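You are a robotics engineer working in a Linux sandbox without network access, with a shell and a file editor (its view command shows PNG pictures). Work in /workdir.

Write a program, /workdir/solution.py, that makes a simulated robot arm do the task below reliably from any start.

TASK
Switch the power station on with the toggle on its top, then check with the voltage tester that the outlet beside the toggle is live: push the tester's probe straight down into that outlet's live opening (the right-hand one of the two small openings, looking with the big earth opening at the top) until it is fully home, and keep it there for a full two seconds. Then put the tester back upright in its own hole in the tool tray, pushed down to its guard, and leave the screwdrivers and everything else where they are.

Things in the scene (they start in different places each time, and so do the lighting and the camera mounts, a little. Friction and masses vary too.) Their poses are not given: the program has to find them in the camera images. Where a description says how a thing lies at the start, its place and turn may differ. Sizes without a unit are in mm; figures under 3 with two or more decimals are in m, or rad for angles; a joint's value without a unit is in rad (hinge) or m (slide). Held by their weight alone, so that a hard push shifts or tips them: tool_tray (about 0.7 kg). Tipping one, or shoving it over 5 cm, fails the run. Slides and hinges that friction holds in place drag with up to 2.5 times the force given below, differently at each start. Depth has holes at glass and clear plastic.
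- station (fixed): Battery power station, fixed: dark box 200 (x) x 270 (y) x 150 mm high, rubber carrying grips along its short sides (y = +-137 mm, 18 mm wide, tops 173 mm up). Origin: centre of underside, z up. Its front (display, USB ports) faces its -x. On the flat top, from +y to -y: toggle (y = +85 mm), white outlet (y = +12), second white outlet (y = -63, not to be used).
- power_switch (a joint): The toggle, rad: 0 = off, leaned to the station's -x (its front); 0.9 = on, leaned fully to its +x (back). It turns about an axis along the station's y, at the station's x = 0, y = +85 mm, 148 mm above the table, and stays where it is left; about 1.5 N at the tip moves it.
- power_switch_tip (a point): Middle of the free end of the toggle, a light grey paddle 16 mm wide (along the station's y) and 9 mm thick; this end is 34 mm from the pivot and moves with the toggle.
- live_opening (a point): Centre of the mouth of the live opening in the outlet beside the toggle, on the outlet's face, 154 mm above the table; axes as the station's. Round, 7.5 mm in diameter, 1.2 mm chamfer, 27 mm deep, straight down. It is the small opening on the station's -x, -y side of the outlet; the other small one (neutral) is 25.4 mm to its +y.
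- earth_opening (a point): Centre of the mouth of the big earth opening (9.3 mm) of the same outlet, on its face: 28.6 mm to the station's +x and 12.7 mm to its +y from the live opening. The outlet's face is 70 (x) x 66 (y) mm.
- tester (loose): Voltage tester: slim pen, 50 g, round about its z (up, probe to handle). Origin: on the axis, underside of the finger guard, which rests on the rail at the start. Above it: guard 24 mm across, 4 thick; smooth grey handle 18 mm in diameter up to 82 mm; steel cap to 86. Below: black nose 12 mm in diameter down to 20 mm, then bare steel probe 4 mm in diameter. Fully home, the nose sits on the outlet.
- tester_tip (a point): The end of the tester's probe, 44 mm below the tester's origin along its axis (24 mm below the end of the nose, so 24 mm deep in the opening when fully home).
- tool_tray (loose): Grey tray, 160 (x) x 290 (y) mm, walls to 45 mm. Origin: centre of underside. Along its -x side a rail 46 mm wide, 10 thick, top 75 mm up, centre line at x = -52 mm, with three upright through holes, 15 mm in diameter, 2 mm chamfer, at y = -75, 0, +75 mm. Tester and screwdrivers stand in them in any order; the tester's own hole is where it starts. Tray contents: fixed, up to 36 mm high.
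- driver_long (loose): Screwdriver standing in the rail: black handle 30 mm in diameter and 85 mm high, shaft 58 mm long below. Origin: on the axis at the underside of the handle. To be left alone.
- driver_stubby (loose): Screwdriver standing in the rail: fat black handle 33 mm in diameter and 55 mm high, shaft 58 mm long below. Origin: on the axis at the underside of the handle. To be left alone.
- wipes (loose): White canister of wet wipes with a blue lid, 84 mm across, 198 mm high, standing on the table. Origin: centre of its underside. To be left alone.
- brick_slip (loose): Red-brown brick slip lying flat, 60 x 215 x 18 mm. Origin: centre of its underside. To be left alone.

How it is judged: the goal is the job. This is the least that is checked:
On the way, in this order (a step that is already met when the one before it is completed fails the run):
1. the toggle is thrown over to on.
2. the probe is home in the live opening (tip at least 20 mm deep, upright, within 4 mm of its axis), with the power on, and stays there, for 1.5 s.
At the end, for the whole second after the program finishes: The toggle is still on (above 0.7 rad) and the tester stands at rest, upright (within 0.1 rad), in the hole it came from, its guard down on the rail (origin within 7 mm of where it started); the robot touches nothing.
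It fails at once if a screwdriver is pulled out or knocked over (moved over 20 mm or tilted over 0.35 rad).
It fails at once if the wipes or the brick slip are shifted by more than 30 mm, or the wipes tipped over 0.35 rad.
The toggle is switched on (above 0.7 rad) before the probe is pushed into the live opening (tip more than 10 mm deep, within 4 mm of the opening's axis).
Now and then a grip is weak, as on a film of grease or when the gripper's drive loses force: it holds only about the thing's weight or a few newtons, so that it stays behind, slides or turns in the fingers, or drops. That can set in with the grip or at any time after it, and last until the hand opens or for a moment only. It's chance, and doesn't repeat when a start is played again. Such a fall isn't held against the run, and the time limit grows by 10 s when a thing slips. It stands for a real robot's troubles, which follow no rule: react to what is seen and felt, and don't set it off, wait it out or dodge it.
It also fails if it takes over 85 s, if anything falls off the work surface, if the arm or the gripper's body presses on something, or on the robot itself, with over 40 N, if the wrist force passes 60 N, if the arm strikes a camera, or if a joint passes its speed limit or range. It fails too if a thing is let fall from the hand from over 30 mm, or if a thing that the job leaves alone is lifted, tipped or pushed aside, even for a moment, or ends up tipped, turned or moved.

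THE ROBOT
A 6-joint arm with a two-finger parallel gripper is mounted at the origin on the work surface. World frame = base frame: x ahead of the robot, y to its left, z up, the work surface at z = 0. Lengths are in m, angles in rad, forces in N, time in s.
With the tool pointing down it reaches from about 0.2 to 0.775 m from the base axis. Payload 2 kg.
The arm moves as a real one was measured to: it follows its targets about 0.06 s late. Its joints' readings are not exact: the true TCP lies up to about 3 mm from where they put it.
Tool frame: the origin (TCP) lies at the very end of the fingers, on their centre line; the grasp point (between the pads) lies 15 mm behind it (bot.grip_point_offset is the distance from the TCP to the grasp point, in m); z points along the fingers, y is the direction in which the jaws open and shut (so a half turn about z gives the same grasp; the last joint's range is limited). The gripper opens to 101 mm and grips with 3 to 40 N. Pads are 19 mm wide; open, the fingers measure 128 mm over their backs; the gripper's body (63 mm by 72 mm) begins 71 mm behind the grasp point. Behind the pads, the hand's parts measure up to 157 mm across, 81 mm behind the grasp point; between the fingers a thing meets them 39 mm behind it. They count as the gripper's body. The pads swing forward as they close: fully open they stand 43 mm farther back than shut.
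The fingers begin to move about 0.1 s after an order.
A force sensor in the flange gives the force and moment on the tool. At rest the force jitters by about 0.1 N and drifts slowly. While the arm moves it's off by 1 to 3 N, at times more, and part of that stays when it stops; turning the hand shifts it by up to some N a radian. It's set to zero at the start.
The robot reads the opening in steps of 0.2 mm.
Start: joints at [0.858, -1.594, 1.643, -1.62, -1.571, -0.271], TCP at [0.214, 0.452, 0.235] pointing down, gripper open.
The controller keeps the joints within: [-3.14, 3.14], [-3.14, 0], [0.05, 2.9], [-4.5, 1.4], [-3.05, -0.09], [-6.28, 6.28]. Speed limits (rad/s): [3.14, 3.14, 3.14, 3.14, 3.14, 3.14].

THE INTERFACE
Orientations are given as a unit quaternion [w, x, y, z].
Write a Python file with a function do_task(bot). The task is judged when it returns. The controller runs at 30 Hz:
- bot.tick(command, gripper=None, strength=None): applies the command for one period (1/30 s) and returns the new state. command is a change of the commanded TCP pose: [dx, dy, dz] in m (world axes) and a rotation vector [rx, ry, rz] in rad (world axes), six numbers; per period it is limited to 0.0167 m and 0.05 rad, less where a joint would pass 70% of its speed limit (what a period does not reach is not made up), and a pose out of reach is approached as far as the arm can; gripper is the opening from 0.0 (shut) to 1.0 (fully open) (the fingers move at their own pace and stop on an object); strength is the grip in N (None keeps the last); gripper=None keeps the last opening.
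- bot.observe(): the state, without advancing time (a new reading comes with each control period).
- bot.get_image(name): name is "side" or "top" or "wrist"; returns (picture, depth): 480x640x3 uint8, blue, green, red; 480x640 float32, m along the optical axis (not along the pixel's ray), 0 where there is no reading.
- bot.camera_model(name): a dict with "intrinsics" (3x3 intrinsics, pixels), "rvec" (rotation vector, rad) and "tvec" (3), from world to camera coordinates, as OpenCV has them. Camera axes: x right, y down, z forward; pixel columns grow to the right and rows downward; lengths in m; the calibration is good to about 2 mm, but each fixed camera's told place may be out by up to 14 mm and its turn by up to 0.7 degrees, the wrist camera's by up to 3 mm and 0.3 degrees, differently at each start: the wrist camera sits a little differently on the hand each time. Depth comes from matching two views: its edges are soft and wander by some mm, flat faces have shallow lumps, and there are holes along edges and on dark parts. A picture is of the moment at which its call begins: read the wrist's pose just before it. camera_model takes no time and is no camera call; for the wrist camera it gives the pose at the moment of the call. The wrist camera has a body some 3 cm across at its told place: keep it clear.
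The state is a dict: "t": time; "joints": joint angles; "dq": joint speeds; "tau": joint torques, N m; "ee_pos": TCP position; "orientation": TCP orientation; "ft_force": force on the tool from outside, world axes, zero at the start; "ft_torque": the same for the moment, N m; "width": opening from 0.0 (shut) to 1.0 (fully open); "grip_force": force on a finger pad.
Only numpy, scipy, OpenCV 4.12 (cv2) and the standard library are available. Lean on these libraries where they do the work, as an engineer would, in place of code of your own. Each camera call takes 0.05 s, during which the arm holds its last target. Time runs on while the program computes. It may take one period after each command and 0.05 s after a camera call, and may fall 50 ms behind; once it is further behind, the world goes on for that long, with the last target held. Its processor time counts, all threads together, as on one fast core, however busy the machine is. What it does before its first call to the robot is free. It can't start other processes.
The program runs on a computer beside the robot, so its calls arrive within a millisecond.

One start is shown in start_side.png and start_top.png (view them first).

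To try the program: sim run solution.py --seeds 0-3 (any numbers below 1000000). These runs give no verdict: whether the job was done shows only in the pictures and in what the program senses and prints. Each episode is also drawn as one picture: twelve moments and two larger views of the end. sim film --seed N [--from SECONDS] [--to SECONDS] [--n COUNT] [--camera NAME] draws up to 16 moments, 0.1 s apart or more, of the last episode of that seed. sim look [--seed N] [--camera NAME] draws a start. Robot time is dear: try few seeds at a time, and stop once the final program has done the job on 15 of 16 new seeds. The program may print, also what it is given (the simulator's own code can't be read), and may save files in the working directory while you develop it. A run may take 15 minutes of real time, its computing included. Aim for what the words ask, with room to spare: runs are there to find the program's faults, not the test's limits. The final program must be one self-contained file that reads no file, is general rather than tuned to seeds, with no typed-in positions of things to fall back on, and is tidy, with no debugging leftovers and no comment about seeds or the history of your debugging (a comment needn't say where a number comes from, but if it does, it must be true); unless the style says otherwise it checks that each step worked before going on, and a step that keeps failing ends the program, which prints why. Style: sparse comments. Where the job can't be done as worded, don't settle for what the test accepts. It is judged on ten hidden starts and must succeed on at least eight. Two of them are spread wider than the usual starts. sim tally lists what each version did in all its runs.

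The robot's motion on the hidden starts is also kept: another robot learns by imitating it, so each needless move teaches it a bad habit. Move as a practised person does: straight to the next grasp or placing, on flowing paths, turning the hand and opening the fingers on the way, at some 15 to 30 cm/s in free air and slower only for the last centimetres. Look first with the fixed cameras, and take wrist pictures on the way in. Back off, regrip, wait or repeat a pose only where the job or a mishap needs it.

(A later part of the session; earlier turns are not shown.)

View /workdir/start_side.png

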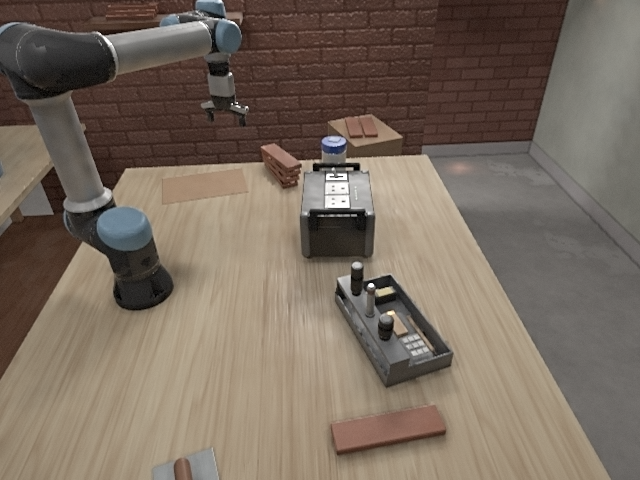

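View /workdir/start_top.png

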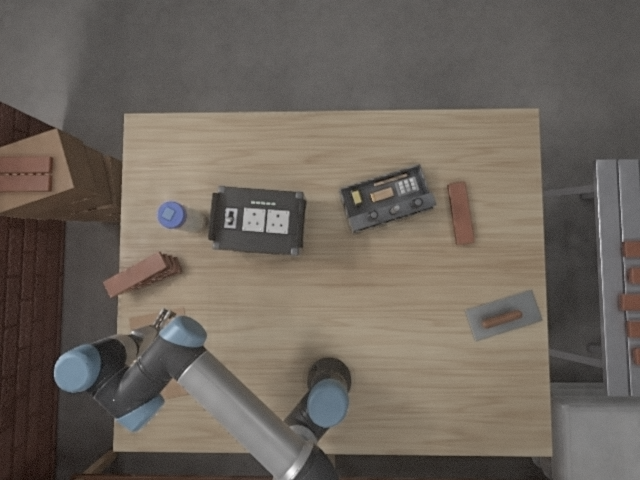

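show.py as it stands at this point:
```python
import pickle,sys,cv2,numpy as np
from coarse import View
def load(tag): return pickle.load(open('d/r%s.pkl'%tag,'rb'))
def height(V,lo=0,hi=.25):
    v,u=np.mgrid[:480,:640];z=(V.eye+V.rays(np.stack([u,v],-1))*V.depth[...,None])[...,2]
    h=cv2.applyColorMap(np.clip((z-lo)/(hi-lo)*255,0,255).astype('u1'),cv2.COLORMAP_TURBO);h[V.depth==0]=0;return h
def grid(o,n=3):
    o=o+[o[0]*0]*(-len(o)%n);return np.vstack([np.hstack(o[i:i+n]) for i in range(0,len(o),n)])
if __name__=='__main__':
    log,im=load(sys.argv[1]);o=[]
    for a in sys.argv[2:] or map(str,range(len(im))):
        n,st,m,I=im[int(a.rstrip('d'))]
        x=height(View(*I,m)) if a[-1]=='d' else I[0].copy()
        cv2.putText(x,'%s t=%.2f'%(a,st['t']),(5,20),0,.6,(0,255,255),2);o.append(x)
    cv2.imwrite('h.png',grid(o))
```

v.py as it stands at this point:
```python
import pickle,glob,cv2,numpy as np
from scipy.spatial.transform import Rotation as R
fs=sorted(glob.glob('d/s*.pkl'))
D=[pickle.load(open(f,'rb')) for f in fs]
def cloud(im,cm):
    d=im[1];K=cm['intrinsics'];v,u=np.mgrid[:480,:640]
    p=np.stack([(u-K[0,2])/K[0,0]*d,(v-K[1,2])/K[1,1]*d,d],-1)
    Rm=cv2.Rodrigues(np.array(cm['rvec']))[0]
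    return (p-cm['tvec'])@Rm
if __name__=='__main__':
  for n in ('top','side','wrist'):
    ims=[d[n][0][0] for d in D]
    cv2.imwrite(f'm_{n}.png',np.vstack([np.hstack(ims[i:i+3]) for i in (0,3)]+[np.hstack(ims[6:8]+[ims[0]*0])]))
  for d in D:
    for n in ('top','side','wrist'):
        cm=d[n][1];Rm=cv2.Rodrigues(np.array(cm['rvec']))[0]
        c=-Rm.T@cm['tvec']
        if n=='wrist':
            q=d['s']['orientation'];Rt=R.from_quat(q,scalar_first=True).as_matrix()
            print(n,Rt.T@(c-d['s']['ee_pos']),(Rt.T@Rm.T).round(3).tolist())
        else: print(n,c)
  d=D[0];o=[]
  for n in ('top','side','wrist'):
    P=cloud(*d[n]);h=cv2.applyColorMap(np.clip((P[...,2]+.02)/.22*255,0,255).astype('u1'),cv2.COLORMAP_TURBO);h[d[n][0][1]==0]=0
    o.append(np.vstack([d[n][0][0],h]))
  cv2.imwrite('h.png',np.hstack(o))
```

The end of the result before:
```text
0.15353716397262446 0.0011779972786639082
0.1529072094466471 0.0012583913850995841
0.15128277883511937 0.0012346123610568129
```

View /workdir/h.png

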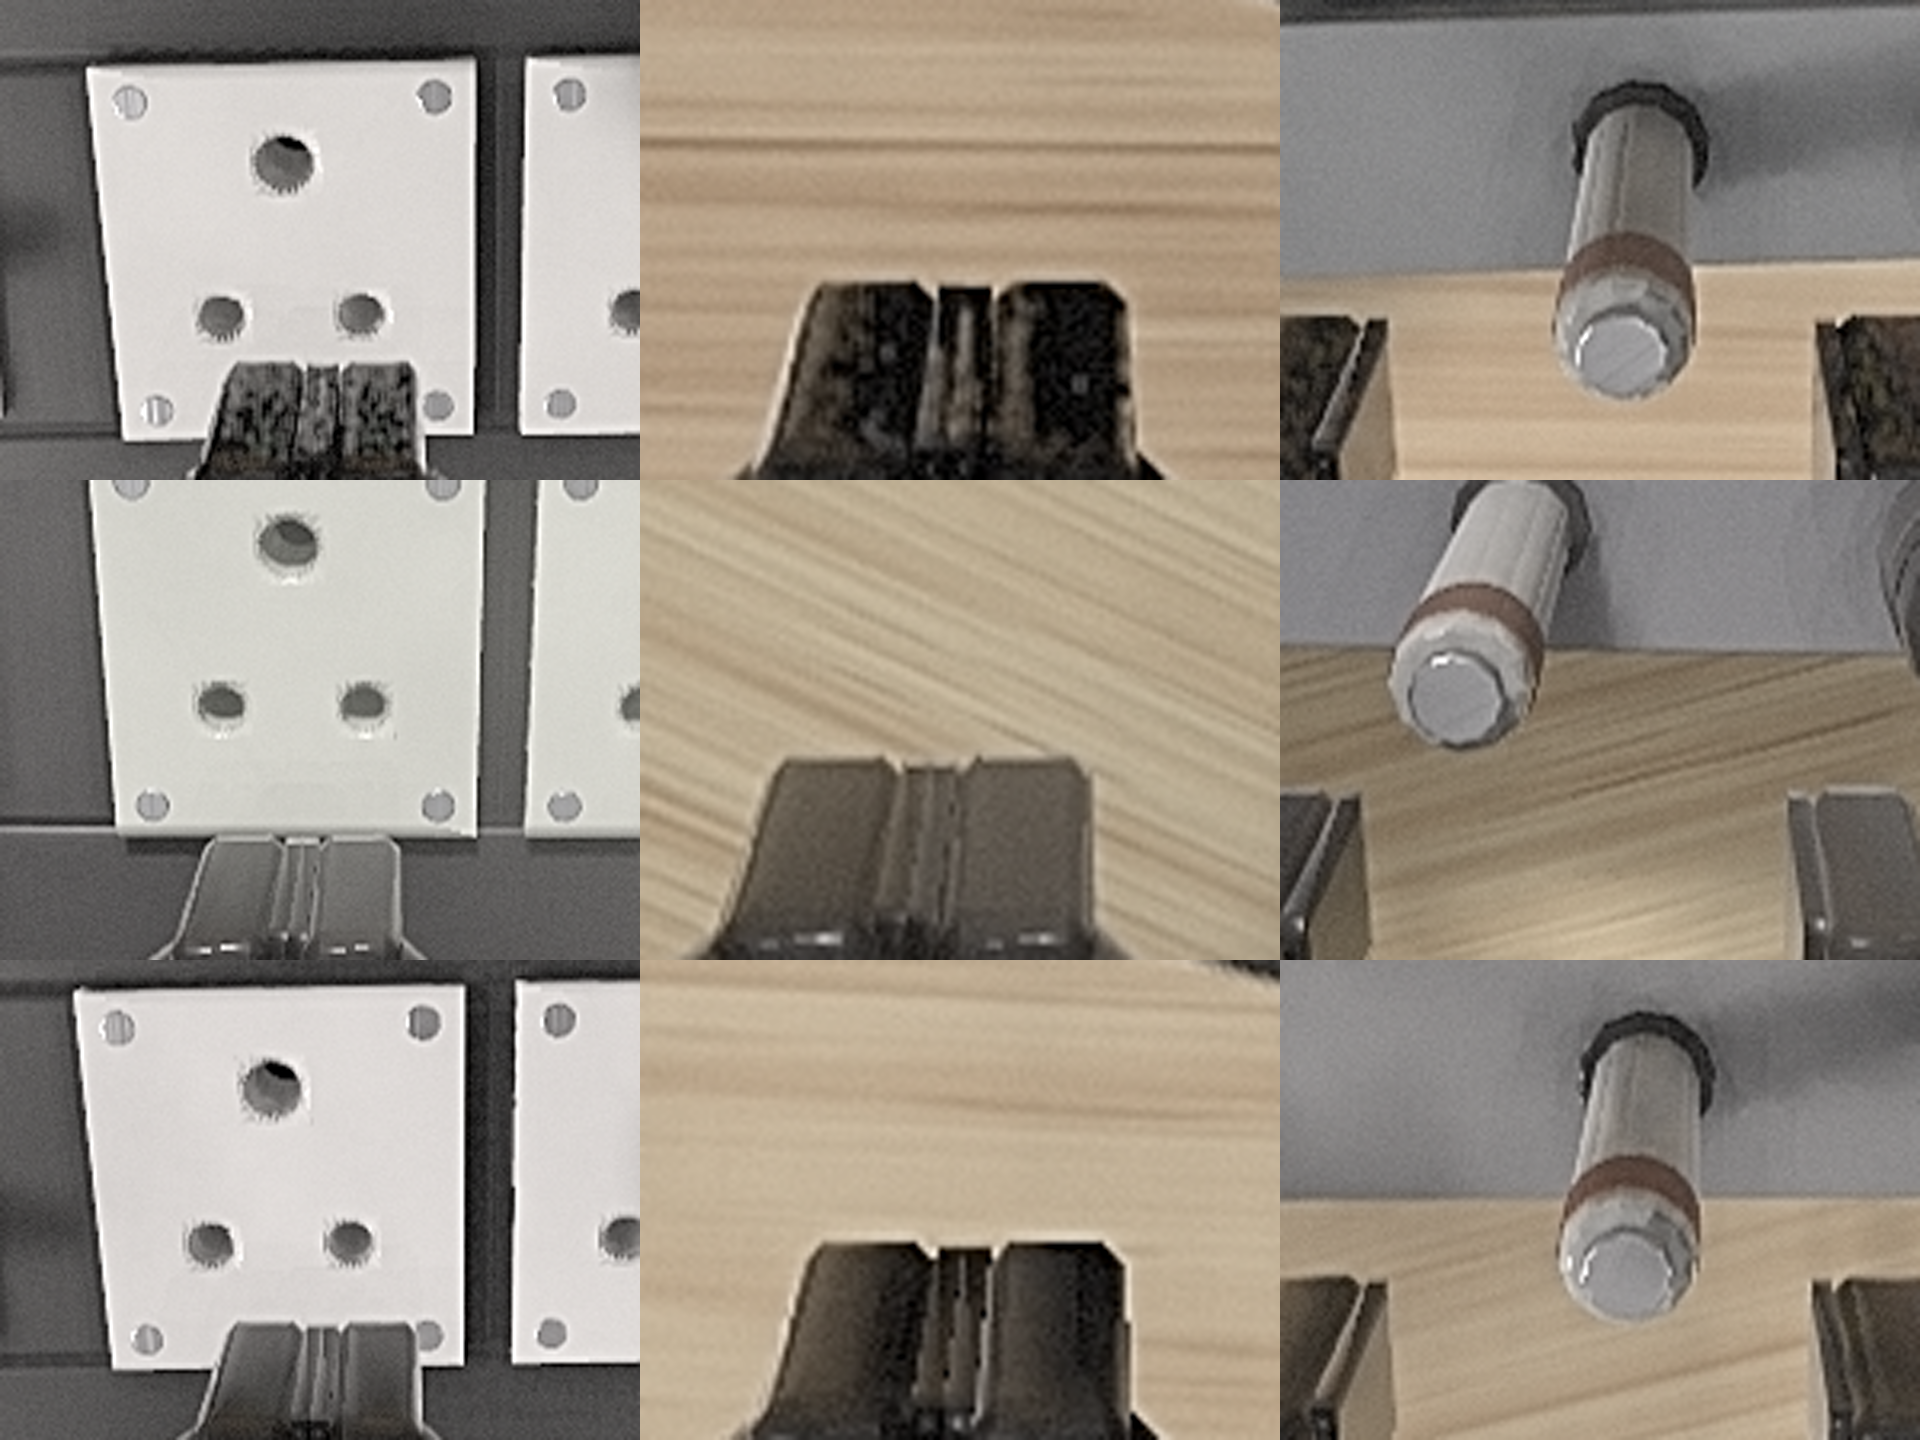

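```bash
cd /workdir; python3 - <<'E'
from show import *
from v import D
from scipy.spatial.transform import Rotation as R
o=[]
for d in D:
    V=View(*d['wrist'][0],d['wrist'][1]);s=d['s'];Rt=R.from_quat(s['orientation'],scalar_first=True).as_matrix()
    for sg in (-1,1):
        uv=V.project(s['ee_pos']+Rt@[.0095,sg*.0505,-.043]);x,y=(uv-[30,15]).astype(int)
        c=cv2.resize(V.bgr[y:y+45,x:x+60],None,fx=8,fy=8,interpolation=cv2.INTER_CUBIC)
        cv2.circle(c,tuple(((uv-[x,y]+.5)*8).astype(int)),4,(0,0,255),-1);o.append(c)
    p=(V.cloud()[0]-s['ee_pos'])@Rt
    k=(p[:,2]<0)&(p[:,2]>-.07)&(p[:,2]<-.05)&(abs(p[:,0])<.006)&(abs(abs(p[:,1])-.05)<.006)
    print(np.median(p[k&(p[:,1]>0),1]),np.median(p[k&(p[:,1]<0),1]))
cv2.imwrite('h.png',grid(o,4))
E
```

View /workdir/h.png

```text
0.05205784864751531 -0.04917171609265812
0.051320741532957154 -0.049664576551601586
0.049240287974509155 -0.051899072976956694
0.0519063170195181 -0.049774460826043684
0.05201193864186074 -0.04895863415262583
0.05054897805442002 -0.04933592037105712
0.051892068976469585 -0.0493370554709137
0.050417740001323666 -0.050708110424474206
```

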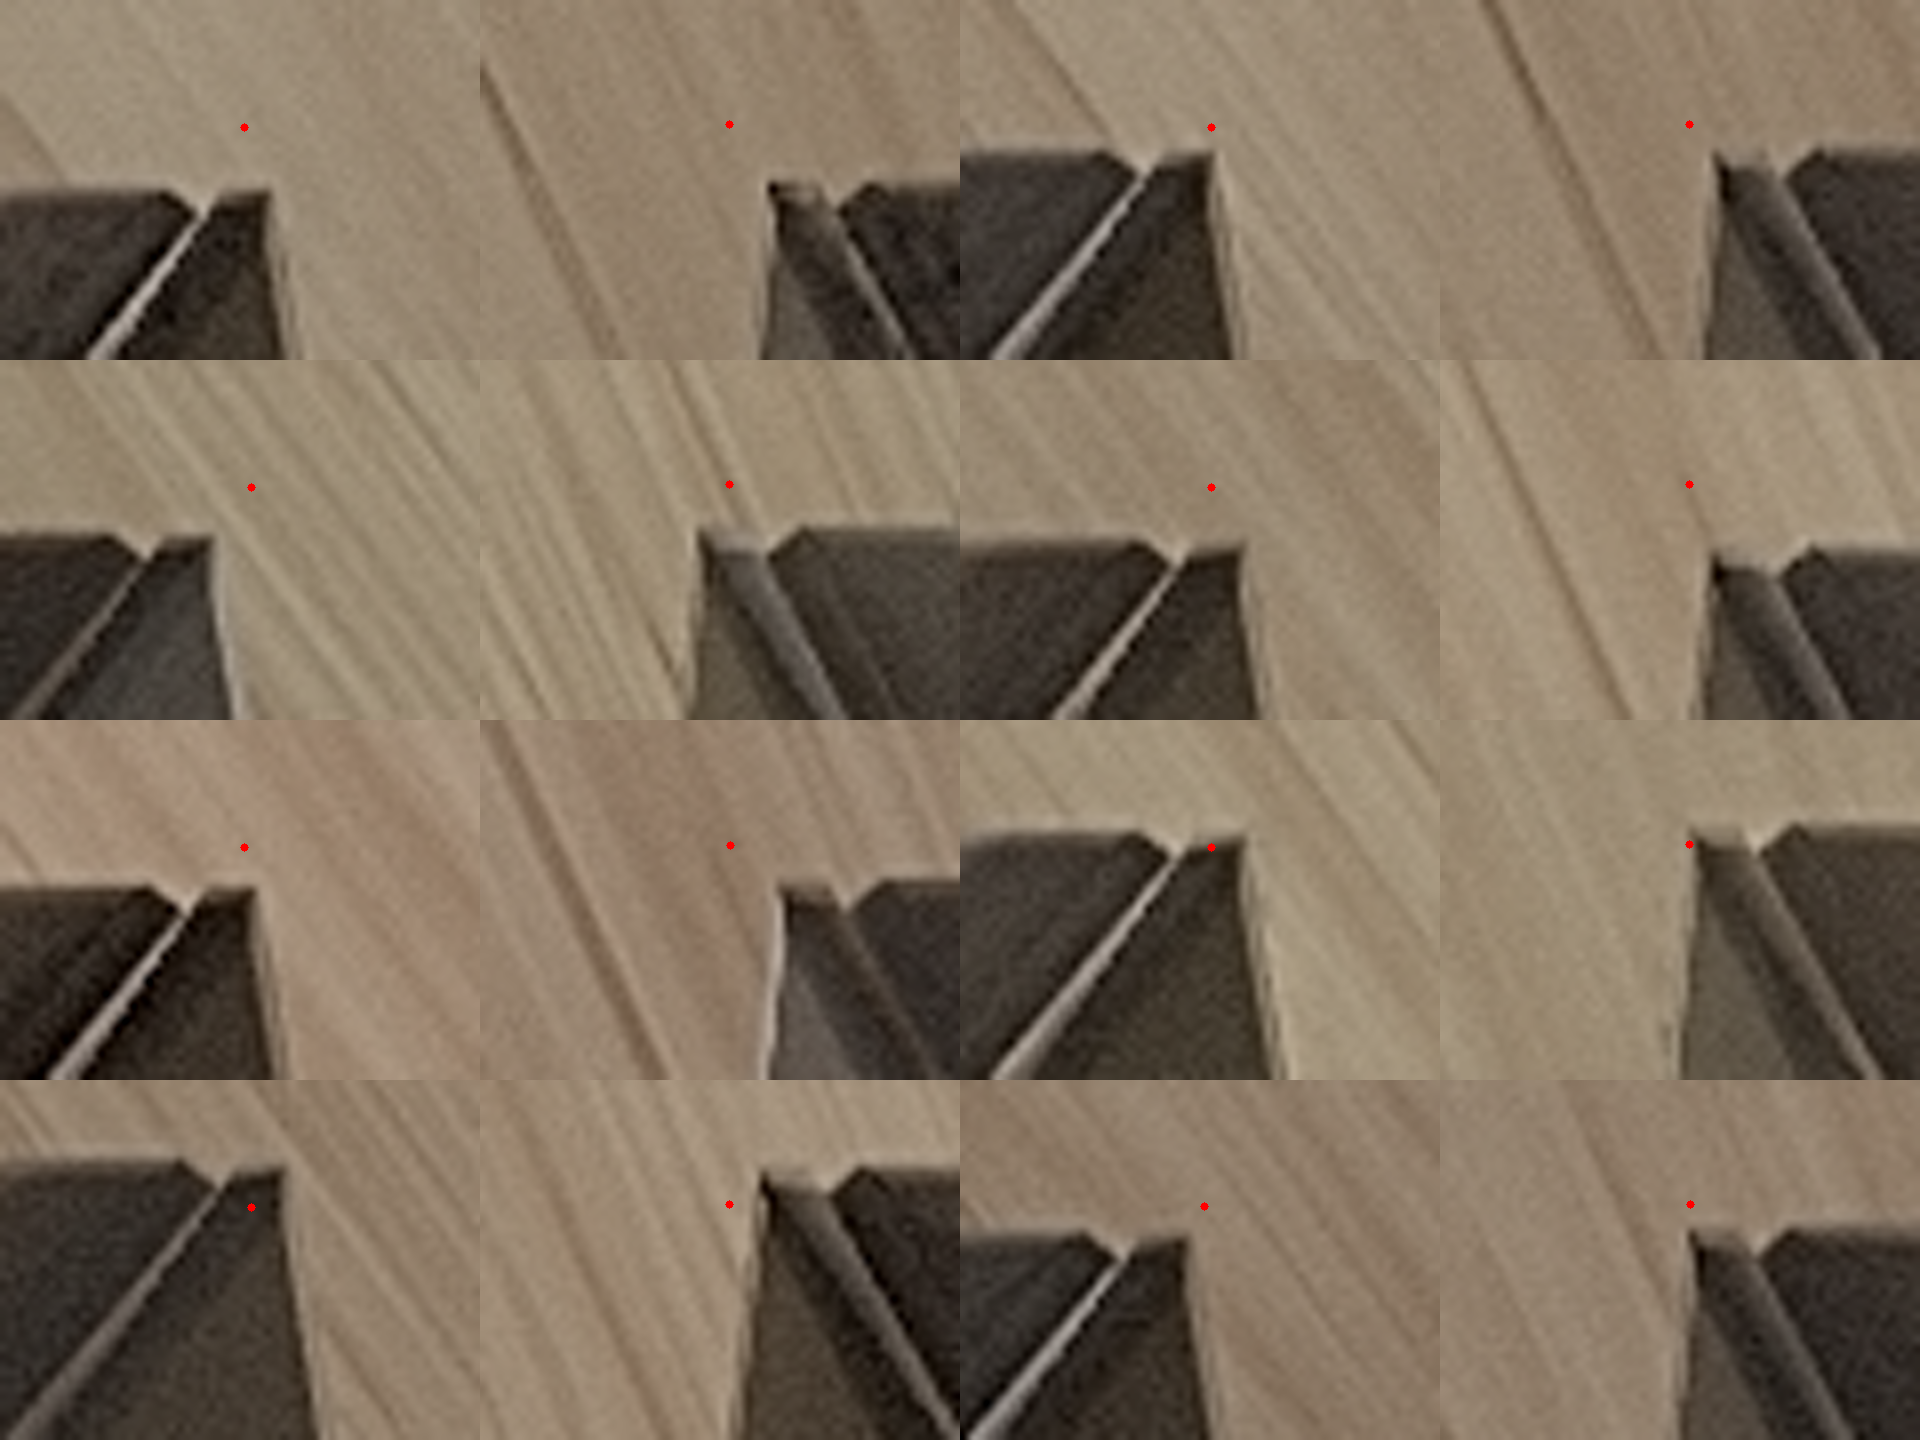

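```bash
cd /workdir; cat > base.py <<'E'
"""Switch the power station on, probe its live opening and put the tester back."""
from itertools import permutations

import cv2
import numpy as np
from scipy.optimize import least_squares
from scipy.spatial.transform import Rotation

DT = 1 / 30
UP = np.array([0.0, 0.0, 1.0])
CELL = 0.004

# Station, in its own frame
FACE_Z = 0.154
LIVE = np.array([-0.0115, -0.0007, FACE_Z])
OPENINGS = LIVE + [[0, 0, 0], [0, 0.0254, 0], [0.0286, 0.0127, 0]]
PIVOT = np.array([0.0, 0.085, 0.148])

# Rail, in a frame on the table under its middle hole
RAIL_Z = 0.075
HOLES = np.array([[0.0, y, RAIL_Z] for y in (-0.075, 0.0, 0.075)])

# Tester, along its axis from the underside of the guard
TOP, NOSE, TIP = 0.086, 0.020, 0.044
GRIP = 0.040

STROKE = 0.101
OPEN_PAD_CORNERS = np.array([[0.009, s * STROKE / 2, -0.043] for s in (-1, 1)])


class Failed(Exception):
    pass


def turn(yaw, pitch=0.0):
    return Rotation.from_euler("ZY", [yaw, pitch]).as_matrix()


def tool_axes(yaw, pitch=0.0):
    return turn(yaw, pitch) * [1, -1, -1]


def wrap(angle):
    return (angle + np.pi) % (2 * np.pi) - np.pi


class Frame:
    def __init__(self, origin, yaw):
        self.origin = np.append(origin, 0.0)[:3]
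        self.yaw = wrap(yaw)
        self.R = turn(yaw)

    def world(self, p):
        return self.origin + np.asarray(p) @ self.R.T

    def local(self, p):
        return (np.asarray(p) - self.origin) @ self.R

    def flipped(self):
        return Frame(self.origin, self.yaw + np.pi)


class View:
    """A picture with its camera's pose and the hand's pose at that moment."""

    def __init__(self, picture, model, state, mount_error=np.zeros(3)):
        self.bgr, self.depth = picture
        self.grey = cv2.cvtColor(self.bgr, cv2.COLOR_BGR2GRAY)
        self.K = np.asarray(model["intrinsics"], float)
        self.tcp = np.asarray(state["ee_pos"])
        self.tool = Rotation.from_quat(state["orientation"], scalar_first=True).as_matrix()
        self.R = cv2.Rodrigues(np.asarray(model["rvec"], float))[0].T
        self.eye = self.tool @ mount_error - self.R @ np.asarray(model["tvec"], float)

    def rays(self, uv):
        xy = (np.asarray(uv, float) - self.K[:2, 2]) / self.K[0, 0]
        return xy @ self.R.T[:2] + self.R[:, 2]

    def project(self, p):
        c = (np.asarray(p) - self.eye) @ self.R
        return c[..., :2] / c[..., 2:] * self.K[0, 0] + self.K[:2, 2]

    def sample(self, p):
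        uv = self.project(p).astype(np.float32)
        return cv2.remap(self.grey, uv, None, cv2.INTER_LINEAR)

    def cloud(self, step=1, around=None, reach=0.0):
        u0, v0, u1, v1 = 0, 0, 640, 480
        if around is not None:
            half = reach * self.K[0, 0] / max((around - self.eye) @ self.R[:, 2], 0.05)
            uv = self.project(around)
            u0, v0, u1, v1 = np.clip(np.r_[uv - half, uv + half], 0, 640).astype(int)
        v, u = np.nonzero(self.depth[v0:v1:step, u0:u1:step] > 0)
        u, v = u0 + u * step, v0 + v * step
        return self.eye + self.rays(np.c_[u, v]) * self.depth[v, u, None], self.grey[v, u]

    def level(self):
        """Correct a fixed camera's tilt and height from the table top."""
        p = self.cloud(6)[0]
        p = p[np.hypot(p[:, 0], p[:, 1]) < 0.9]
        A = np.c_[p[:, :2] - self.eye[:2], np.ones(len(p))]
        plane = np.zeros(3)
        for tolerance in (0.035, 0.012, 0.007):
            flat = np.abs(p[:, 2] - A @ plane) < tolerance
            plane = np.linalg.lstsq(A[flat], p[flat, 2], rcond=None)[0]
        self.R = Rotation.from_rotvec([-plane[1], plane[0], 0]).as_matrix() @ self.R
        self.eye = self.eye - plane[2] * UP
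        return self


def mount_error(view):
    """Shift of the wrist camera on the hand, from the corners of the open pads."""
    corners = view.tcp + OPEN_PAD_CORNERS @ view.tool.T
    seen = []
    for inward, uv in zip((1, -1), view.project(corners)):
        u0, v0 = (uv - 22).astype(int)
        patch = cv2.resize(view.grey[v0:v0 + 44, u0:u0 + 44], None, fx=4, fy=4)
        dark = cv2.threshold(patch, 0, 1, cv2.THRESH_BINARY_INV | cv2.THRESH_OTSU)[1]
        labels = cv2.connectedComponents(dark)[1]
        v, u = np.nonzero(labels == labels[-1, 0 if inward > 0 else -1])
        i = np.argmax(inward * u - v)
        seen.append([u0 + (u[i] + 0.5) / 4 - 0.5 + 0.4 * inward, v0 + (v[i] + 0.5) / 4 - 0.9])
    fit = least_squares(lambda e: (view.project(corners - view.tool @ e) - seen).ravel(), np.zeros(3))
    return fit.x if np.linalg.norm(fit.x) < 0.007 else np.zeros(3)


def clusters(p, close=3, min_width=1):
    ij = np.floor((p[:, :2] + 1) / CELL).astype(int)
    grid = np.zeros((int(2 / CELL) + 1,) * 2, np.uint8)
    grid[ij[:, 0], ij[:, 1]] = 1
    for op, size in ((cv2.MORPH_CLOSE, close), (cv2.MORPH_OPEN, min_width)):
        grid = cv2.morphologyEx(grid, op, cv2.getStructuringElement(cv2.MORPH_ELLIPSE, (size, size)))
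    label = cv2.connectedComponents(grid)[1][ij[:, 0], ij[:, 1]]
    return [p[label == i] for i in np.flatnonzero(np.bincount(label) > 20) if i]


def rectangle(p):
    """Frame (y along the long side), width and length of the points' outline."""
    centre, (a, b), angle = cv2.minAreaRect(p[:, :2].astype(np.float32))
    return Frame(centre, np.radians(angle) + (np.pi / 2 if a > b else 0)), min(a, b), max(a, b)


def find_station(p, grey):
    z = p[:, 2]
    tops = [rectangle(c) for c in clusters(p[(z > 0.135) & (z < 0.18)], 5, 9)]
    tops = [(abs(w - 0.2) + abs(length - 0.29), frame) for frame, w, length in tops]
    misfit, station = min(tops, key=lambda t: t[0], default=(1, None))
    if misfit > 0.08:
        raise Failed("the power station is not in view")
    q = station.local(p)
    ends = [grey[(np.abs(q[:, 0]) < 0.03) & (np.abs(q[:, 1] - y) < 0.03) & (z > 0.135)].mean()
            for y in (-0.063, 0.063)]
    return station if ends[0] > ends[1] else station.flipped()


def tool_bulk(q):
    """Points above each hole; the slim tester has the fewest."""
    high = q[(q[:, 2] > 0.105) & (q[:, 2] < 0.175)]
    return np.array([np.sum(np.linalg.norm(high[:, :2] - h[:2], axis=1) < 0.028) for h in HOLES])


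def find_rail(p, station):
    q = station.local(p)
    free = (np.abs(q[:, 0]) > 0.112) | (np.abs(q[:, 1]) > 0.158)
    for tall in clusters(p[(p[:, 2] > 0.182) & (p[:, 2] < 0.215)], 5, 9):
        free &= np.linalg.norm(p[:, :2] - rectangle(tall)[0].origin[:2], axis=1) > 0.055
    p = p[free]
    candidates = []
    for c in clusters(p[(p[:, 2] > 0.06) & (p[:, 2] < 0.18)], 7, 5):
        frame, width, length = rectangle(c)
        empty = np.sum(tool_bulk(frame.local(c)) < 4)
        candidates.append((abs(width - 0.05) + abs(length - 0.29) + 0.04 * empty, frame))
    misfit, rail = min(candidates, key=lambda t: t[0], default=(1, None))
    if misfit > 0.1:
        raise Failed("the tool tray is not in view")
    q = rail.local(p)
    beside = q[(np.abs(q[:, 1]) < 0.14) & (np.abs(np.abs(q[:, 0]) - 0.085) < 0.05), 0]
    if np.median(beside) < 0:
        rail = rail.flipped()
    return rail, int(np.argmin(tool_bulk(rail.local(p))))


def survey(view):
    p, grey = view.level().cloud()
    raised = (p[:, 2] > 0.008) & (np.hypot(p[:, 0], p[:, 1]) < 0.95)
    station = find_station(p[raised], grey[raised])
    return (station, *find_rail(p[raised], station))


def refine_station(view, station):
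    """Station frame from the outlet's three openings in a wrist picture, or None."""
    centre = OPENINGS.mean(0)
    p = station.local(view.cloud(2, station.world(centre), 0.05)[0])
    face = p[(np.abs(p - centre) < [0.028, 0.028, 0.012]).all(1), 2]
    if len(face) < 200:
        return None
    z, pixel, half = np.median(face), 0.0005, 110
    grid = np.moveaxis(np.mgrid[-half:half, -half:half], 0, -1) * pixel + centre[:2]
    flat = view.sample(station.world(np.dstack([grid, np.full(grid.shape[:2], z)])))
    white = cv2.morphologyEx(flat, cv2.MORPH_CLOSE, cv2.getStructuringElement(cv2.MORPH_ELLIPSE, (27, 27)))
    dark = (cv2.GaussianBlur(flat, (0, 0), 1) < 0.75 * white).astype(np.uint8)
    _, _, stats, middles = cv2.connectedComponentsWithStats(dark)
    across = stats[:, 2:4] * pixel
    holes = (across > 0.005).all(1) & (across < 0.013).all(1)
    spots = (middles[holes, ::-1] - half) * pixel + centre[:2]
    if not 3 <= len(spots) <= 14:
        return None
    triples = (spots @ [1, 1j])[list(permutations(range(len(spots)), 3))]
    model = (OPENINGS - centre)[:, :2] @ [1, 1j]
    middle = triples.mean(1)
    spin = np.angle((triples - middle[:, None]) @ model.conj())
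    misfit = np.abs(triples - middle[:, None] - np.exp(1j * spin)[:, None] * model).max(1)
    misfit[(np.abs(spin) > 0.25) | (np.abs(middle - centre[:2] @ [1, 1j]) > 0.035)] = 1
    i = np.argmin(misfit)
    if misfit[i] > 0.0012:
        return None
    yaw = station.yaw + spin[i]
    return Frame(station.world([middle[i].real, middle[i].imag, z]) - turn(yaw) @ centre, yaw)


def standing_tester(view, origin, reach=0.03):
    """Origin of the upright tester near the given one, from its top, or None."""
    p = view.cloud(1, origin + TOP * UP, reach + 0.015)[0]
    p = p[(np.linalg.norm(p[:, :2] - origin[:2], axis=1) < reach + 0.012)
          & (np.abs(p[:, 2] - origin[2] - TOP + 0.002) < 0.010)]
    if len(p) < 40:
        return None
    p = p[p[:, 2] > np.percentile(p[:, 2], 90) - 0.006]
    centre = np.median(p[:, :2], axis=0)
    radius = np.linalg.norm(p[:, :2] - centre, axis=1)
    if np.percentile(radius, 90) > 0.0115:
        return None
    cap = p[radius < 0.012]
    return np.r_[cap[:, :2].mean(0), np.percentile(cap[:, 2], 75) - TOP]


class Arm:
    """Moves [x, y, z, yaw, pitch] as a sum of smooth strokes, so that strokes blend."""

    def __init__(self, bot):
        self.bot = bot
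        self.state = bot.observe()
        self.rotation = Rotation.from_quat(self.state["orientation"], scalar_first=True)
        x = self.rotation.as_matrix()[:, 0]
        self.pose = np.r_[self.state["ee_pos"], np.arctan2(x[1], x[0]), 0.0]
        self.goal = self.pose.copy()
        self.strokes = []
        self.opening = None
        self.strength = None
        self.mount_error = np.zeros(3)

    @property
    def force(self):
        return np.asarray(self.state["ft_force"])

    @property
    def gap(self):
        return self.state["width"] * STROKE

    def fingers(self, gap, strength=None):
        self.opening, self.strength = gap / STROKE, strength

    def look(self, camera="wrist"):
        state, model = self.bot.observe(), self.bot.camera_model(camera)
        error = self.mount_error if camera == "wrist" else np.zeros(3)
        return View(self.bot.get_image(camera), model, state, error)

    def move(self, position, yaw=None, pitch=None, speed=0.28, time=0.0, ramp=0.35):
        """Add a stroke from the present goal to a new one; returns its duration."""
        goal = np.r_[position, self.goal[3] if yaw is None else yaw, self.goal[4] if pitch is None else pitch]
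        delta = goal - self.goal
        cruise = max(np.linalg.norm(delta[:3]) / speed, np.linalg.norm(delta[3:]) / 1.1)
        ticks = int(np.ceil(max(cruise + min(ramp, max(cruise, 0.2)), time) / DT))
        t = (np.arange(ticks) + 0.5) * DT
        rate = 1 - np.cos(np.pi * np.minimum(np.minimum(t, t[::-1]) / min(ramp, ticks * DT / 2), 1))
        self.strokes.append(list(np.outer(rate / rate.sum(), delta)[::-1]))
        self.goal = goal
        return ticks * DT

    def left(self):
        return max(map(len, self.strokes), default=0) * DT

    def tick(self):
        step = sum((s.pop() for s in self.strokes), np.zeros(5))
        self.strokes = [s for s in self.strokes if s]
        self.pose = self.pose + step
        rotation = Rotation.from_matrix(tool_axes(*self.pose[3:]))
        command = np.r_[step[:3], (rotation * self.rotation.inv()).as_rotvec()]
        self.rotation = rotation
        self.state = self.bot.tick(command, self.opening, self.strength)

    def run(self, leave=0.0, until=None):
        """Follow the strokes up to `leave` seconds before their end; True if `until` stopped them."""
        while self.left() > leave + 1e-6:
            self.tick()
            if until and until():
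                self.strokes, self.goal = [], self.pose.copy()
                return True
        return False

    def wait(self, seconds):
        for _ in range(round(seconds / DT)):
            self.tick()

E
cat > ex.py <<'E'
def do_task(bot):
    a=Arm(bot)
    a.mount_error=mount_error(a.look()); print('mount',a.mount_error.round(4))
    st,rail,k=survey(a.look('top'))
    a.fingers(0,30)
    a.move(st.world([-.05,.085,.225]),st.yaw); a.run(.45)
    s2=refine_station(a.look(),st); print(s2.origin-st.origin,s2.yaw-st.yaw)
    rail=Frame(rail.origin[:2]+(s2.origin-st.origin)[:2],rail.yaw); st=s2
    a.move(st.world([-.038,.085,.168]),st.yaw,time=.7); a.run(.1)
    f0=a.force
    a.move(st.world([0,.085,.168]),speed=.04,ramp=.15)
    def u():
        print('  tog',st.local(a.state['ee_pos']).round(4),st.local(a.pose[:3])[0].round(4),((a.force-f0)@st.R).round(1)); return (a.force-f0)@st.R[:,0]<-9
    a.run(until=u); a.wait(.1);u()
    a.move(st.world([-.02,.085,.235]));a.run(.25); a.look()
    a.fingers(.045)
    h=rail.world(HOLES[k])
    a.move(h+.14*UP,rail.yaw);a.run(.3)
    o=standing_tester(a.look(),h);print(o,h)
    a.move(o+.1*UP,time=.5);a.run(.1)
    o=standing_tester(a.look(),o);print(o)
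    a.move(o+GRIP*UP,speed=.12);a.run();a.wait(.1);a.look()
    a.fingers(0,30)
    for i in range(24):
        a.tick();print('  grip',round(a.gap,4),round(a.state['grip_force'],1),a.force.round(1))
    a.look()
    a.move(o+.17*UP);a.run(.3);a.look()
    L=st.world(LIVE)
    a.move(L+(GRIP+TIP+.03)*UP,st.yaw);a.run(.8);a.look();a.run(.3);a.look();a.run();a.wait(.1)
    s2=refine_station(a.look(),st)
    if s2: print(s2.world(LIVE)-L);L=s2.world(LIVE)
    a.move(L+(GRIP+TIP+.006)*UP);a.run();a.wait(.1);a.look()
    f0=a.force
    def u():
        print('  ins',(a.state['ee_pos']-L-(GRIP+TIP)*UP).round(4),(a.pose[2]-L[2]-GRIP-TIP).round(4),(a.force-f0).round(1)); return (a.force-f0)[2]>12
    a.move(L+(GRIP+NOSE-.005)*UP,speed=.035,ramp=.15);a.run(until=u)
    for i in range(6):a.tick();u()
    a.look()
    a.move(L+(GRIP+TIP+.04)*UP,speed=.1);a.run(until=u)
    a.move(o+.14*UP,rail.yaw);a.run();a.look()
    a.move(o+(GRIP+.025)*UP);a.run();a.look();f0=a.force
    a.move(o+(GRIP-.002)*UP,speed=.04);a.run(until=lambda:(a.force-f0)[2]>5);print(a.pose[:3]-o,a.force-f0)
    a.fingers(.045);a.wait(.5);a.move(o+.13*UP);a.run();print(standing_tester(a.look(),o)-o)
E
python3 - <<'E'
from base import *
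from v import D
from show import load
for d in D:
    e=mount_error(View(*d['wrist'],d['s']));st,r,k=survey(View(*d['top'],d['s']))
    print((e*1e3).round(1),st.origin.round(3),round(st.yaw,2),r.origin.round(3),round(r.yaw,2),k)
for t in ('17352','82510','62575'):
    log,im=load(t);st,r,k=survey(View(im[0][3],im[0][2],im[0][1]));e=mount_error(View(im[1][3],im[1][2],im[1][1]))
    for n,s,m,I in im[2:7]:
        V=View(I,m,s,e);f=refine_station(V,st)
        if f is None: print(None);continue
        g=np.moveaxis(np.mgrid[-450:450,-450:450],0,-1)*1e-4+[0,.012]
        F=V.sample(f.world(np.dstack([g,np.full(g.shape[:2],.154)]))).astype(float)
        px=np.diff(cv2.GaussianBlur(F[:,400:500].mean(1),(0,0),4).ravel());py=np.diff(cv2.GaussianBlur(F[480:520].mean(0),(0,0),4).ravel())
        print((f.world(LIVE)*1e3).round(1),round(f.yaw,3),(px[:200].argmax()-450)/10,(px[700:].argmin()+250)/10,(py[80:200].argmax()-370)/10,(py[700:].argmin()+250)/10)
    h=r.world(HOLES[k])
    for n,s,m,I in im[7:]: print('  T',standing_tester(View(I,m,s,e),h),h)
E
```

```text
[-1.   0.   6.2] [0.564 0.188 0.   ] -0.3 [ 0.527 -0.223  0.   ] 0.04 2
[-2.1  0.6  5.7] [ 0.511 -0.206  0.   ] 0.06 [0.389 0.232 0.   ] -0.24 1
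[1.2 1.5 1. ] [ 0.519 -0.2    0.   ] 0.28 [0.51 0.35 0.  ] -0.3 1
[ 2.3 -1.1  0.4] [0.527 0.19  0.   ] -0.26 [ 0.537 -0.195  0.   ] -0.27 2
[-0.1 -1.4  2.8] [0.534 0.197 0.   ] -0.05 [ 0.617 -0.21   0.   ] -0.25 2
[-2.2  0.7  2.4] [0.576 0.205 0.   ] -0.27 [ 0.538 -0.189  0.   ] -0.42 2
[-2.  -1.4 -0.7] [ 0.5   -0.209  0.   ] -0.15 [0.473 0.309 0.   ] -0.29 0
[0. 0. 0.] [ 0.513 -0.179  0.   ] -0.16 [0.533 0.153 0.   ] -0.07 1
[540.7 190.3 147.5] -0.273 -35.4 34.8 -34.2 33.0
[540.6 189.9 147.5] -0.284 -35.8 34.4 -33.7 33.0
[540.6 189.9 147.6] -0.28 -35.8 34.7 -33.8 32.8
[540.4 189.7 147.6] -0.298 -36.1 34.3 -33.4 32.8
[539.7 189.  148. ] -0.279 -41.0 34.4 -33.5 32.7
  T [ 0.51677391 -0.14980516  0.06880957] [ 0.52456809 -0.14841097  0.075     ]
  T [ 0.51657893 -0.15027862  0.06913651] [ 0.52456809 -0.14841097  0.075     ]
  T [ 0.51628073 -0.15127357  0.06918816] [ 0.52456809 -0.14841097  0.075     ]
  T [ 0.5162904  -0.1508378   0.06894598] [ 0.52456809 -0.14841097  0.075     ]
None
[ 517.9 -207.8  152.1] 0.281 -36.9 33.5 -33.5 32.6
[ 517.5 -208.1  152.2] 0.278 -36.9 33.4 -33.4 32.9
[ 517.5 -208.   152.2] 0.28 -36.9 33.3 -33.5 32.8
[ 517.  -208.6  152.1] 0.278 -35.9 33.4 -33.2 32.9
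  T [0.51921049 0.34054245 0.07254288] [0.50999248 0.34996688 0.075     ]
  T [0.52045772 0.34165177 0.0726999 ] [0.50999248 0.34996688 0.075     ]
  T [0.52013281 0.34235844 0.07305729] [0.50999248 0.34996688 0.075     ]
  T [0.52056622 0.34208648 0.07296545] [0.50999248 0.34996688 0.075     ]
[510.6 189.2 147. ] -0.244 -36.0 34.8 -34.9 33.4
[509.9 189.7 146.7] -0.247 -36.1 34.6 -34.2 33.0
[509.7 189.8 146.7] -0.237 -36.2 34.5 -33.9 33.2
[509.8 189.8 146.9] -0.227 -36.2 34.3 -33.8 33.1
[509.1 189.8 146.6] -0.24 -27.3 34.5 -33.5 32.9
  T [ 0.55298156 -0.12339403  0.06760312] [ 0.55720347 -0.12223711  0.075     ]
  T [ 0.55238271 -0.12457099  0.06748934] [ 0.55720347 -0.12223711  0.075     ]
  T [ 0.55284922 -0.12431909  0.06769389] [ 0.55720347 -0.12223711  0.075     ]
  T None [ 0.55720347 -0.12223711  0.075     ]
```

```bash
cd /workdir; python3 - <<'E'
import base,re
s=open('base.py').read().replace("    fit = least_squares(lambda e: (view","    print(np.round(seen,1).tolist(),round(seen[1][0]-seen[0][0],1),np.round(view.project(corners),1).tolist())\n    fit = least_squares(lambda e: (view").replace('< 0.007 else','< 0.07 else')
exec(s)
from v import D
for d in D:
    V=View(*d['wrist'],d['s']);e=mount_error(V);p=V.cloud()[0];q=(p-V.tcp)@V.tool
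    k=(abs(abs(q[:,1])-.035)<.025)&(q[:,2]<-.03)
    b=V.depth[420:470,250:400]
    print('   ',(e*1e3).round(1),'table',np.median(p[abs(p[:,2])<.02,2]).round(4),'body',np.median(b[b>0]).round(4),V.K[0,0].round(1))
E
```

```text
[[137.5, 303.0], [440.5, 301.0]] 303.0 [[145.3, 295.7], [435.6, 295.4]]
    [-1.   0.   6.2] table 0.0004 body 0.0843 423.6
[[135.5, 299.2], [438.5, 297.5]] 303.0 [[145.1, 295.7], [435.5, 295.3]]
    [-2.1  0.6  5.7] table 0.0009 body 0.082 423.6
[[140.3, 300.5], [431.7, 299.5]] 291.5 [[145.2, 295.7], [435.6, 295.3]]
    [1.2 1.5 1. ] table -0.0004 body 0.0838 423.6
[[149.0, 301.7], [438.5, 302.2]] 289.5 [[145.2, 295.7], [435.5, 295.4]]
    [ 2.3 -1.1  0.4] table -0.0028 body 0.0856 423.6
[[146.3, 299.2], [442.0, 299.0]] 295.7 [[145.3, 295.7], [435.7, 295.4]]
    [-0.1 -1.4  2.8] table 0.0007 body 0.0824 423.6
[[139.3, 294.2], [435.7, 292.5]] 296.5 [[145.2, 295.7], [435.6, 295.4]]
    [-2.2  0.7  2.4] table 0.0001 body 0.0813 423.6
[[149.0, 289.2], [439.5, 289.7]] 290.5 [[145.1, 295.7], [435.6, 295.4]]
    [-2.  -1.4 -0.7] table -0.0039 body 0.0804 423.6
[[166.8, 272.2], [435.7, 297.0]] 269.0 [[145.3, 295.6], [435.7, 295.3]]
    [  1.9  -3.1 -11.9] table -0.0002 body 0.0823 423.6
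```

```bash
cd /workdir; python3 - <<'E'
s=open('base.py').read()
a=s.index("        u0, v0 = (uv - 22)");b=s.index("    fit = least_squares(lambda e: (view")
s=s[:a]+'''        steps = np.arange(-16, 16, 0.25)
        v = uv[1] + steps[view.edge(uv[0] - inward * np.arange(16, 30), uv[1] + steps[:, None])]
        below = np.arange(3, 12)
        u = uv[0] - inward * steps[view.edge(uv[0] - inward * (steps[:, None] - 0.12 * below), v + below)]
        seen.append([u, v])
'''+s[b:]
s=s.replace('''    def cloud(self''','''    def edge(self, u, v):
        """Row of the pixel grid (u, v) at which the picture darkens most."""
        u, v = (a.astype(np.float32) for a in np.broadcast_arrays(u, v))
        rows = cv2.remap(self.grey, u, v, cv2.INTER_LINEAR).mean(1)
        return np.argmin(gaussian_filter1d(rows, 3, order=1))

    def cloud(self''').replace("from scipy.opt","from scipy.ndimage import gaussian_filter1d\nfrom scipy.opt")
open('base.py','w').write(s)
s=s.replace("    fit = least_squares(lambda e: (view","    print(np.round(seen,1).tolist(),round(seen[1][0]-seen[0][0],1))\n    fit = least_squares(lambda e: (view").replace('< 0.007 else','< 0.07 else')
exec(s)
from v import D
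for d in D:
    V=View(*d['wrist'],d['s']);e=mount_error(V);p=V.cloud()[0]
    print('   ',(e*1e3).round(1),'table',np.median(p[abs(p[:,2])<.02,2]).round(4))
E
```

```text
[[147.0, 302.5], [442.1, 301.6]] 295.1
    [ 0.9 -1.6  2.9] table 0.0004
[[143.9, 297.7], [439.8, 297.6]] 295.9
    [-0.7 -0.7  2.7] table 0.0009
[[139.2, 300.4], [432.8, 299.6]] 293.6
    [0.6 1.4 2. ] table -0.0004
[[147.7, 301.4], [438.8, 302.4]] 291.1
    [ 1.9 -1.   1.1] table -0.0028
[[145.3, 299.4], [443.4, 298.7]] 298.2
    [-0.8 -1.6  3.8] table 0.0007
[[147.7, 292.7], [437.3, 291.9]] 289.6
    [-0.9 -0.7 -0.7] table 0.0001
[[148.1, 288.7], [440.3, 289.6]] 292.2
    [-2.5 -1.4 -0. ] table -0.0039
[[142.0, 297.9], [436.9, 297.3]] 294.9
    [-0.4  0.2  2.3] table -0.0002
```

```bash
cd /workdir; sed -i 's/-0.043\] for/-0.0445] for/; s/LIVE = np.array(\[-0.0115/LIVE = np.array([-0.0107/' base.py; cat base.py ex.py rec.py > dev.py; sim run dev.py --seeds 0
```

```text
seed 0: stopped at 16.15 s: the program stopped with an error, or used up its computing time (16.15 s)
  peaks (forces smoothed over 0.04 s; joint_speed as a share of its limit): {'wrist_N': 55.45, 'joint_speed': 0.24}
  printed:
    Traceback (most recent call last):
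      File "/workdir/dev.py", line 366, in do_task
        try: _inner(r)
             ~~~~~~^^^
      File "/workdir/dev.py", line 352, in do_task
        a.fingers(.045);a.wait(.5);a.move(o+.13*UP);a.run();print(standing_tester(a.look(),o)-o)
                                                                  ~~~~~~~~~~~~~~~~~~~~~~~~~~~^~
    TypeError: unsupported operand type(s) for -: 'NoneType' and 'float'
    tag 17352
    mount [ 0.001  -0.0016  0.0013]
    [-0.00815054  0.00136901 -0.00206671] 0.02810056082620971
      tog [-0.0382  0.0849  0.1699] -0.038 [-0.6  0.1  0.2]
      tog [-0.0382  0.0849  0.1687] -0.0376 [-0.2  0.1 -0. ]
      tog [-0.0379  0.0849  0.1681] -0.0368 [-0.9 -0.3  0.3]
      tog [-0.0374  0.085   0.1679] -0.0357 [-1.2 -0.1  0.4]
      tog [-0.0365  0.085   0.1679] -0.0343 [-1.2  0.3  0.1]
      tog [-0.0354  0.085   0.168 ] -0.033 [-1.1  0.2  0.6]
      tog [-0.034  0.085  0.168] -0.0317 [-1.3 -0.2  0.6]
      tog [-0.0326  0.085   0.1681] -0.0303 [-1.  -0.   0.8]
      tog [-0.0313  0.085   0.168 ] -0.029 [-1.1  0.3  0.8]
      tog [-0.03    0.0851  0.168 ] -0.0277 [-1.   0.3  1. ]
      tog [-0.0286  0.085   0.1681] -0.0263 [-0.5 -0.3  0.3]
      tog [-0.0273  0.085   0.168 ] -0.025 [-1.  -0.3  0. ]
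      tog [-0.026  0.085  0.168] -0.0237 [-0.8 -0.1  0.2]
      tog [-0.0246  0.085   0.168 ] -0.0223 [-1.   0.2  0.7]
      tog [-0.0236  0.085   0.168 ] -0.021 [-8.3 -1.4  6.6]
      tog [-0.0225  0.0851  0.1681] -0.0197 [-7.8 -1.5  6.9]
      tog [-0.0212  0.0851  0.1682] -0.0183 [-7.1 -1.1  6.4]
      tog [-0.0198  0.0852  0.1683] -0.017 [-6.2 -0.5  6.2]
      tog [-0.0184  0.0852  0.1683] -0.0157 [-5.9 -0.4  5.6]
      tog [-0.0171  0.0852  0.1683] -0.0143 [-5.2 -0.3  5.2]
      tog [-0.0157  0.0852  0.1683] -0.013 [-5.5 -0.5  4.7]
      tog [-0.0144  0.0852  0.1683] -0.0117 [-5.4  0.2  4.2]
      tog [-0.013   0.0852  0.1682] -0.0103 [-5.4 -0.4  4.6]
      tog [-0.0118  0.0852  0.1682] -0.009 [-7.  -0.6  6.2]
      tog [-0.0105  0.0852  0.1683] -0.0077 [-7.3 -1.2  8.2]
      tog [-0.0091  0.0852  0.1684] -0.0063 [-6.9 -1.9  8.2]
      tog [-0.0078  0.0852  0.1685] -0.005 [-6.3 -1.6  7.5]
      tog [-0.0064  0.0851  0.1684] -0.0037 [-5.7 -0.9  6.3]
      tog [-0.005   0.0852  0.1684] -0.0023 [-5.6 -0.8  5.4]
      tog [-0.0038  0.0852  0.1683] -0.0012 [-5.8 -0.7  3.5]
      tog [-0.0026  0.0851  0.1681] -0.0004 [-6.1 -1.3  2.7]
      tog [-0.0023  0.0852  0.1679] -0.0 [-17.9  -2.4  10.9]
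      tog [-0.0021  0.0852  0.1679] -0.0 [-19.9  -3.3  10.2]
    [ 0.51751888 -0.14820878  0.07357496] [ 0.51761659 -0.1470189   0.075     ]
    [ 0.51758972 -0.14968803  0.07340683]
      grip 0.0451 0.0 [ 8.5 -7.5  0.4]
      grip 0.0451 0.0 [ 8.4 -7.7  0.2]
      grip 0.0451 0.0 [ 8.7 -7.7  0.3]
      grip 0.0421 0.0 [ 8.3 -7.8  0.1]
      grip 0.0378 0.0 [ 8.7 -7.5  0.4]
      grip 0.0336 0.0 [ 8.4 -7.5  0.3]
      grip 0.0293 0.0 [ 8.6 -7.6  0.1]
      grip 0.025 0.0 [ 8.7 -7.7  0.3]
      grip 0.0208 0.0 [ 8.4 -7.6  0.2]
      grip 0.017 19.1 [ 7.5 -5.9  9.8]
      grip 0.0168 26.1 [ 8.1 -7.2  2.6]
      grip 0.0168 26.2 [ 8.2 -7.2  2.8]
      grip 0.0168 26.2 [ 8.2 -7.2  2.6]
      grip 0.0168 26.2 [ 8.3 -7.4  2.7]
      grip 0.0168 26.2 [ 8.5 -7.3  2.4]
      grip 0.0168 26.2 [ 8.3 -7.3  2.6]
      grip 0.0168 26.2 [ 8.1 -7.3  2.4]
      grip 0.0168 26.2 [ 8.1 -7.2  2.6]
      grip 0.0168 26.2 [ 8.1 -7.3  2.5]
      grip 0.0168 26.2 [ 8.1 -7.3  2.5]
      grip 0.0168 26.2 [ 8.4 -7.1  2.7]
      grip 0.0168 26.2 [ 8.2 -7.3  2.6]
      grip 0.0168 26.2 [ 8.4 -7.   2.7]
      grip 0.0168 26.2 [ 8.4 -7.5  2.6]
    [-0.000336   -0.00181744  0.00052697]
      ins [-0.     0.     0.006] 0.006 [ 0.1 -0.2  0.3]
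      ins [-0.      0.      0.0059] 0.0057 [-0.1 -0.1  0.5]
      ins [0.     0.     0.0058] 0.005 [-0.  -0.1  0.8]
      ins [0.     0.     0.0054] 0.004 [0.  0.3 0.5]
      ins [0.0001 0.     0.0047] 0.0028 [0.3 0.3 0.7]
      ins [-0.      0.      0.0036] 0.0017 [-0.1  0.3  0.3]
      ins [-0.      0.0001  0.0025] 0.0005 [0.1 0.3 0.7]
      ins [-0.0001  0.      0.0014] -0.0006 [0.  0.2 0.7]
      ins [-0.      0.      0.0002] -0.0017 [0.1 0.  0.7]
      ins [-0.      0.     -0.0009] -0.0029 [ 0.4 -0.1  1. ]
      ins [ 0.     -0.     -0.0021] -0.004 [ 0.9 -0.2  1.4]
      ins [ 0.     -0.     -0.0032] -0.0052 [ 0.5 -0.4  1.8]
      ins [ 0.0001 -0.0001 -0.0043] -0.0063 [ 0.1 -0.4  1.2]
      ins [ 0.0001 -0.     -0.0055] -0.0075 [ 0.  -0.5  1.2]
      ins [ 0.0001 -0.     -0.0066] -0.0086 [ 0.3 -0.6  1.1]
      ins [ 0.0001 -0.     -0.0078] -0.0098 [ 0.3 -0.3  1. ]
      ins [ 0.0001 -0.0001 -0.0089] -0.0109 [ 0.4 -0.1  1.4]
      ins [ 0.0001 -0.0001 -0.01  ] -0.0121 [ 0.9 -0.3  0.7]
      ins [ 0.0001 -0.0001 -0.0112] -0.0132 [ 0.9 -0.3  0.5]
      ins [ 0.0001 -0.0001 -0.0124] -0.0144 [ 1.  -0.4  0.5]
      ins [ 0.0001 -0.0001 -0.0135] -0.0155 [ 0.8 -0.5  0.6]
      ins [ 0.0001 -0.0001 -0.0147] -0.0167 [ 1.  -0.3  0.7]
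      ins [ 0.0001 -0.0001 -0.0158] -0.0178 [ 0.5 -0.7  0.2]
      ins [ 0.0001 -0.0001 -0.0169] -0.019 [-0.  -0.9  0.5]
      ins [ 0.0001 -0.     -0.0181] -0.0201 [ 0.2 -0.5  0.4]
      ins [ 0.0001 -0.0001 -0.0192] -0.0213 [ 0.3 -0.4  0.3]
      ins [ 0.0001 -0.     -0.0204] -0.0224 [-0.  -0.2 -0.1]
      ins [ 0.0001 -0.0001 -0.0215] -0.0235 [ 0.3 -0.5  0.8]
      ins [ 0.0001 -0.0001 -0.0227] -0.0247 [ 0.1 -0.6  0.6]
      ins [ 0.0001 -0.0001 -0.0238] -0.0258 [ 0.2 -0.8  0.6]
      ins [ 0.0004 -0.0001 -0.0246] -0.027 [-1.7 -1.2 19.4]
      ins [ 0.0008 -0.0001 -0.0248] -0.027 [-2.8 -1.7 26.9]
      ins [ 0.001  -0.0001 -0.0248] -0.027 [-3.1 -2.  27.2]
      ins [ 0.001  -0.0001 -0.0248] -0.027 [-3.1 -1.5 25.8]
      ins [ 0.001  -0.0001 -0.0248] -0.027 [-3.  -1.5 25. ]
      ins [ 0.0009 -0.0001 -0.0248] -0.027 [-2.9 -1.5 24.9]
      ins [ 0.0009 -0.0001 -0.0248] -0.027 [-2.6 -1.3 24.8]
      ins [ 0.001  -0.0001 -0.0248] -0.027 [-3.  -1.6 24.8]
    [-8.88178420e-16 -1.38777878e-16  3.80000000e-02] [ 0.58598526 -0.35095193  0.38447643]
seed 0 drawn, picture: /workdir/pics/film_12_0.png
1 run
```

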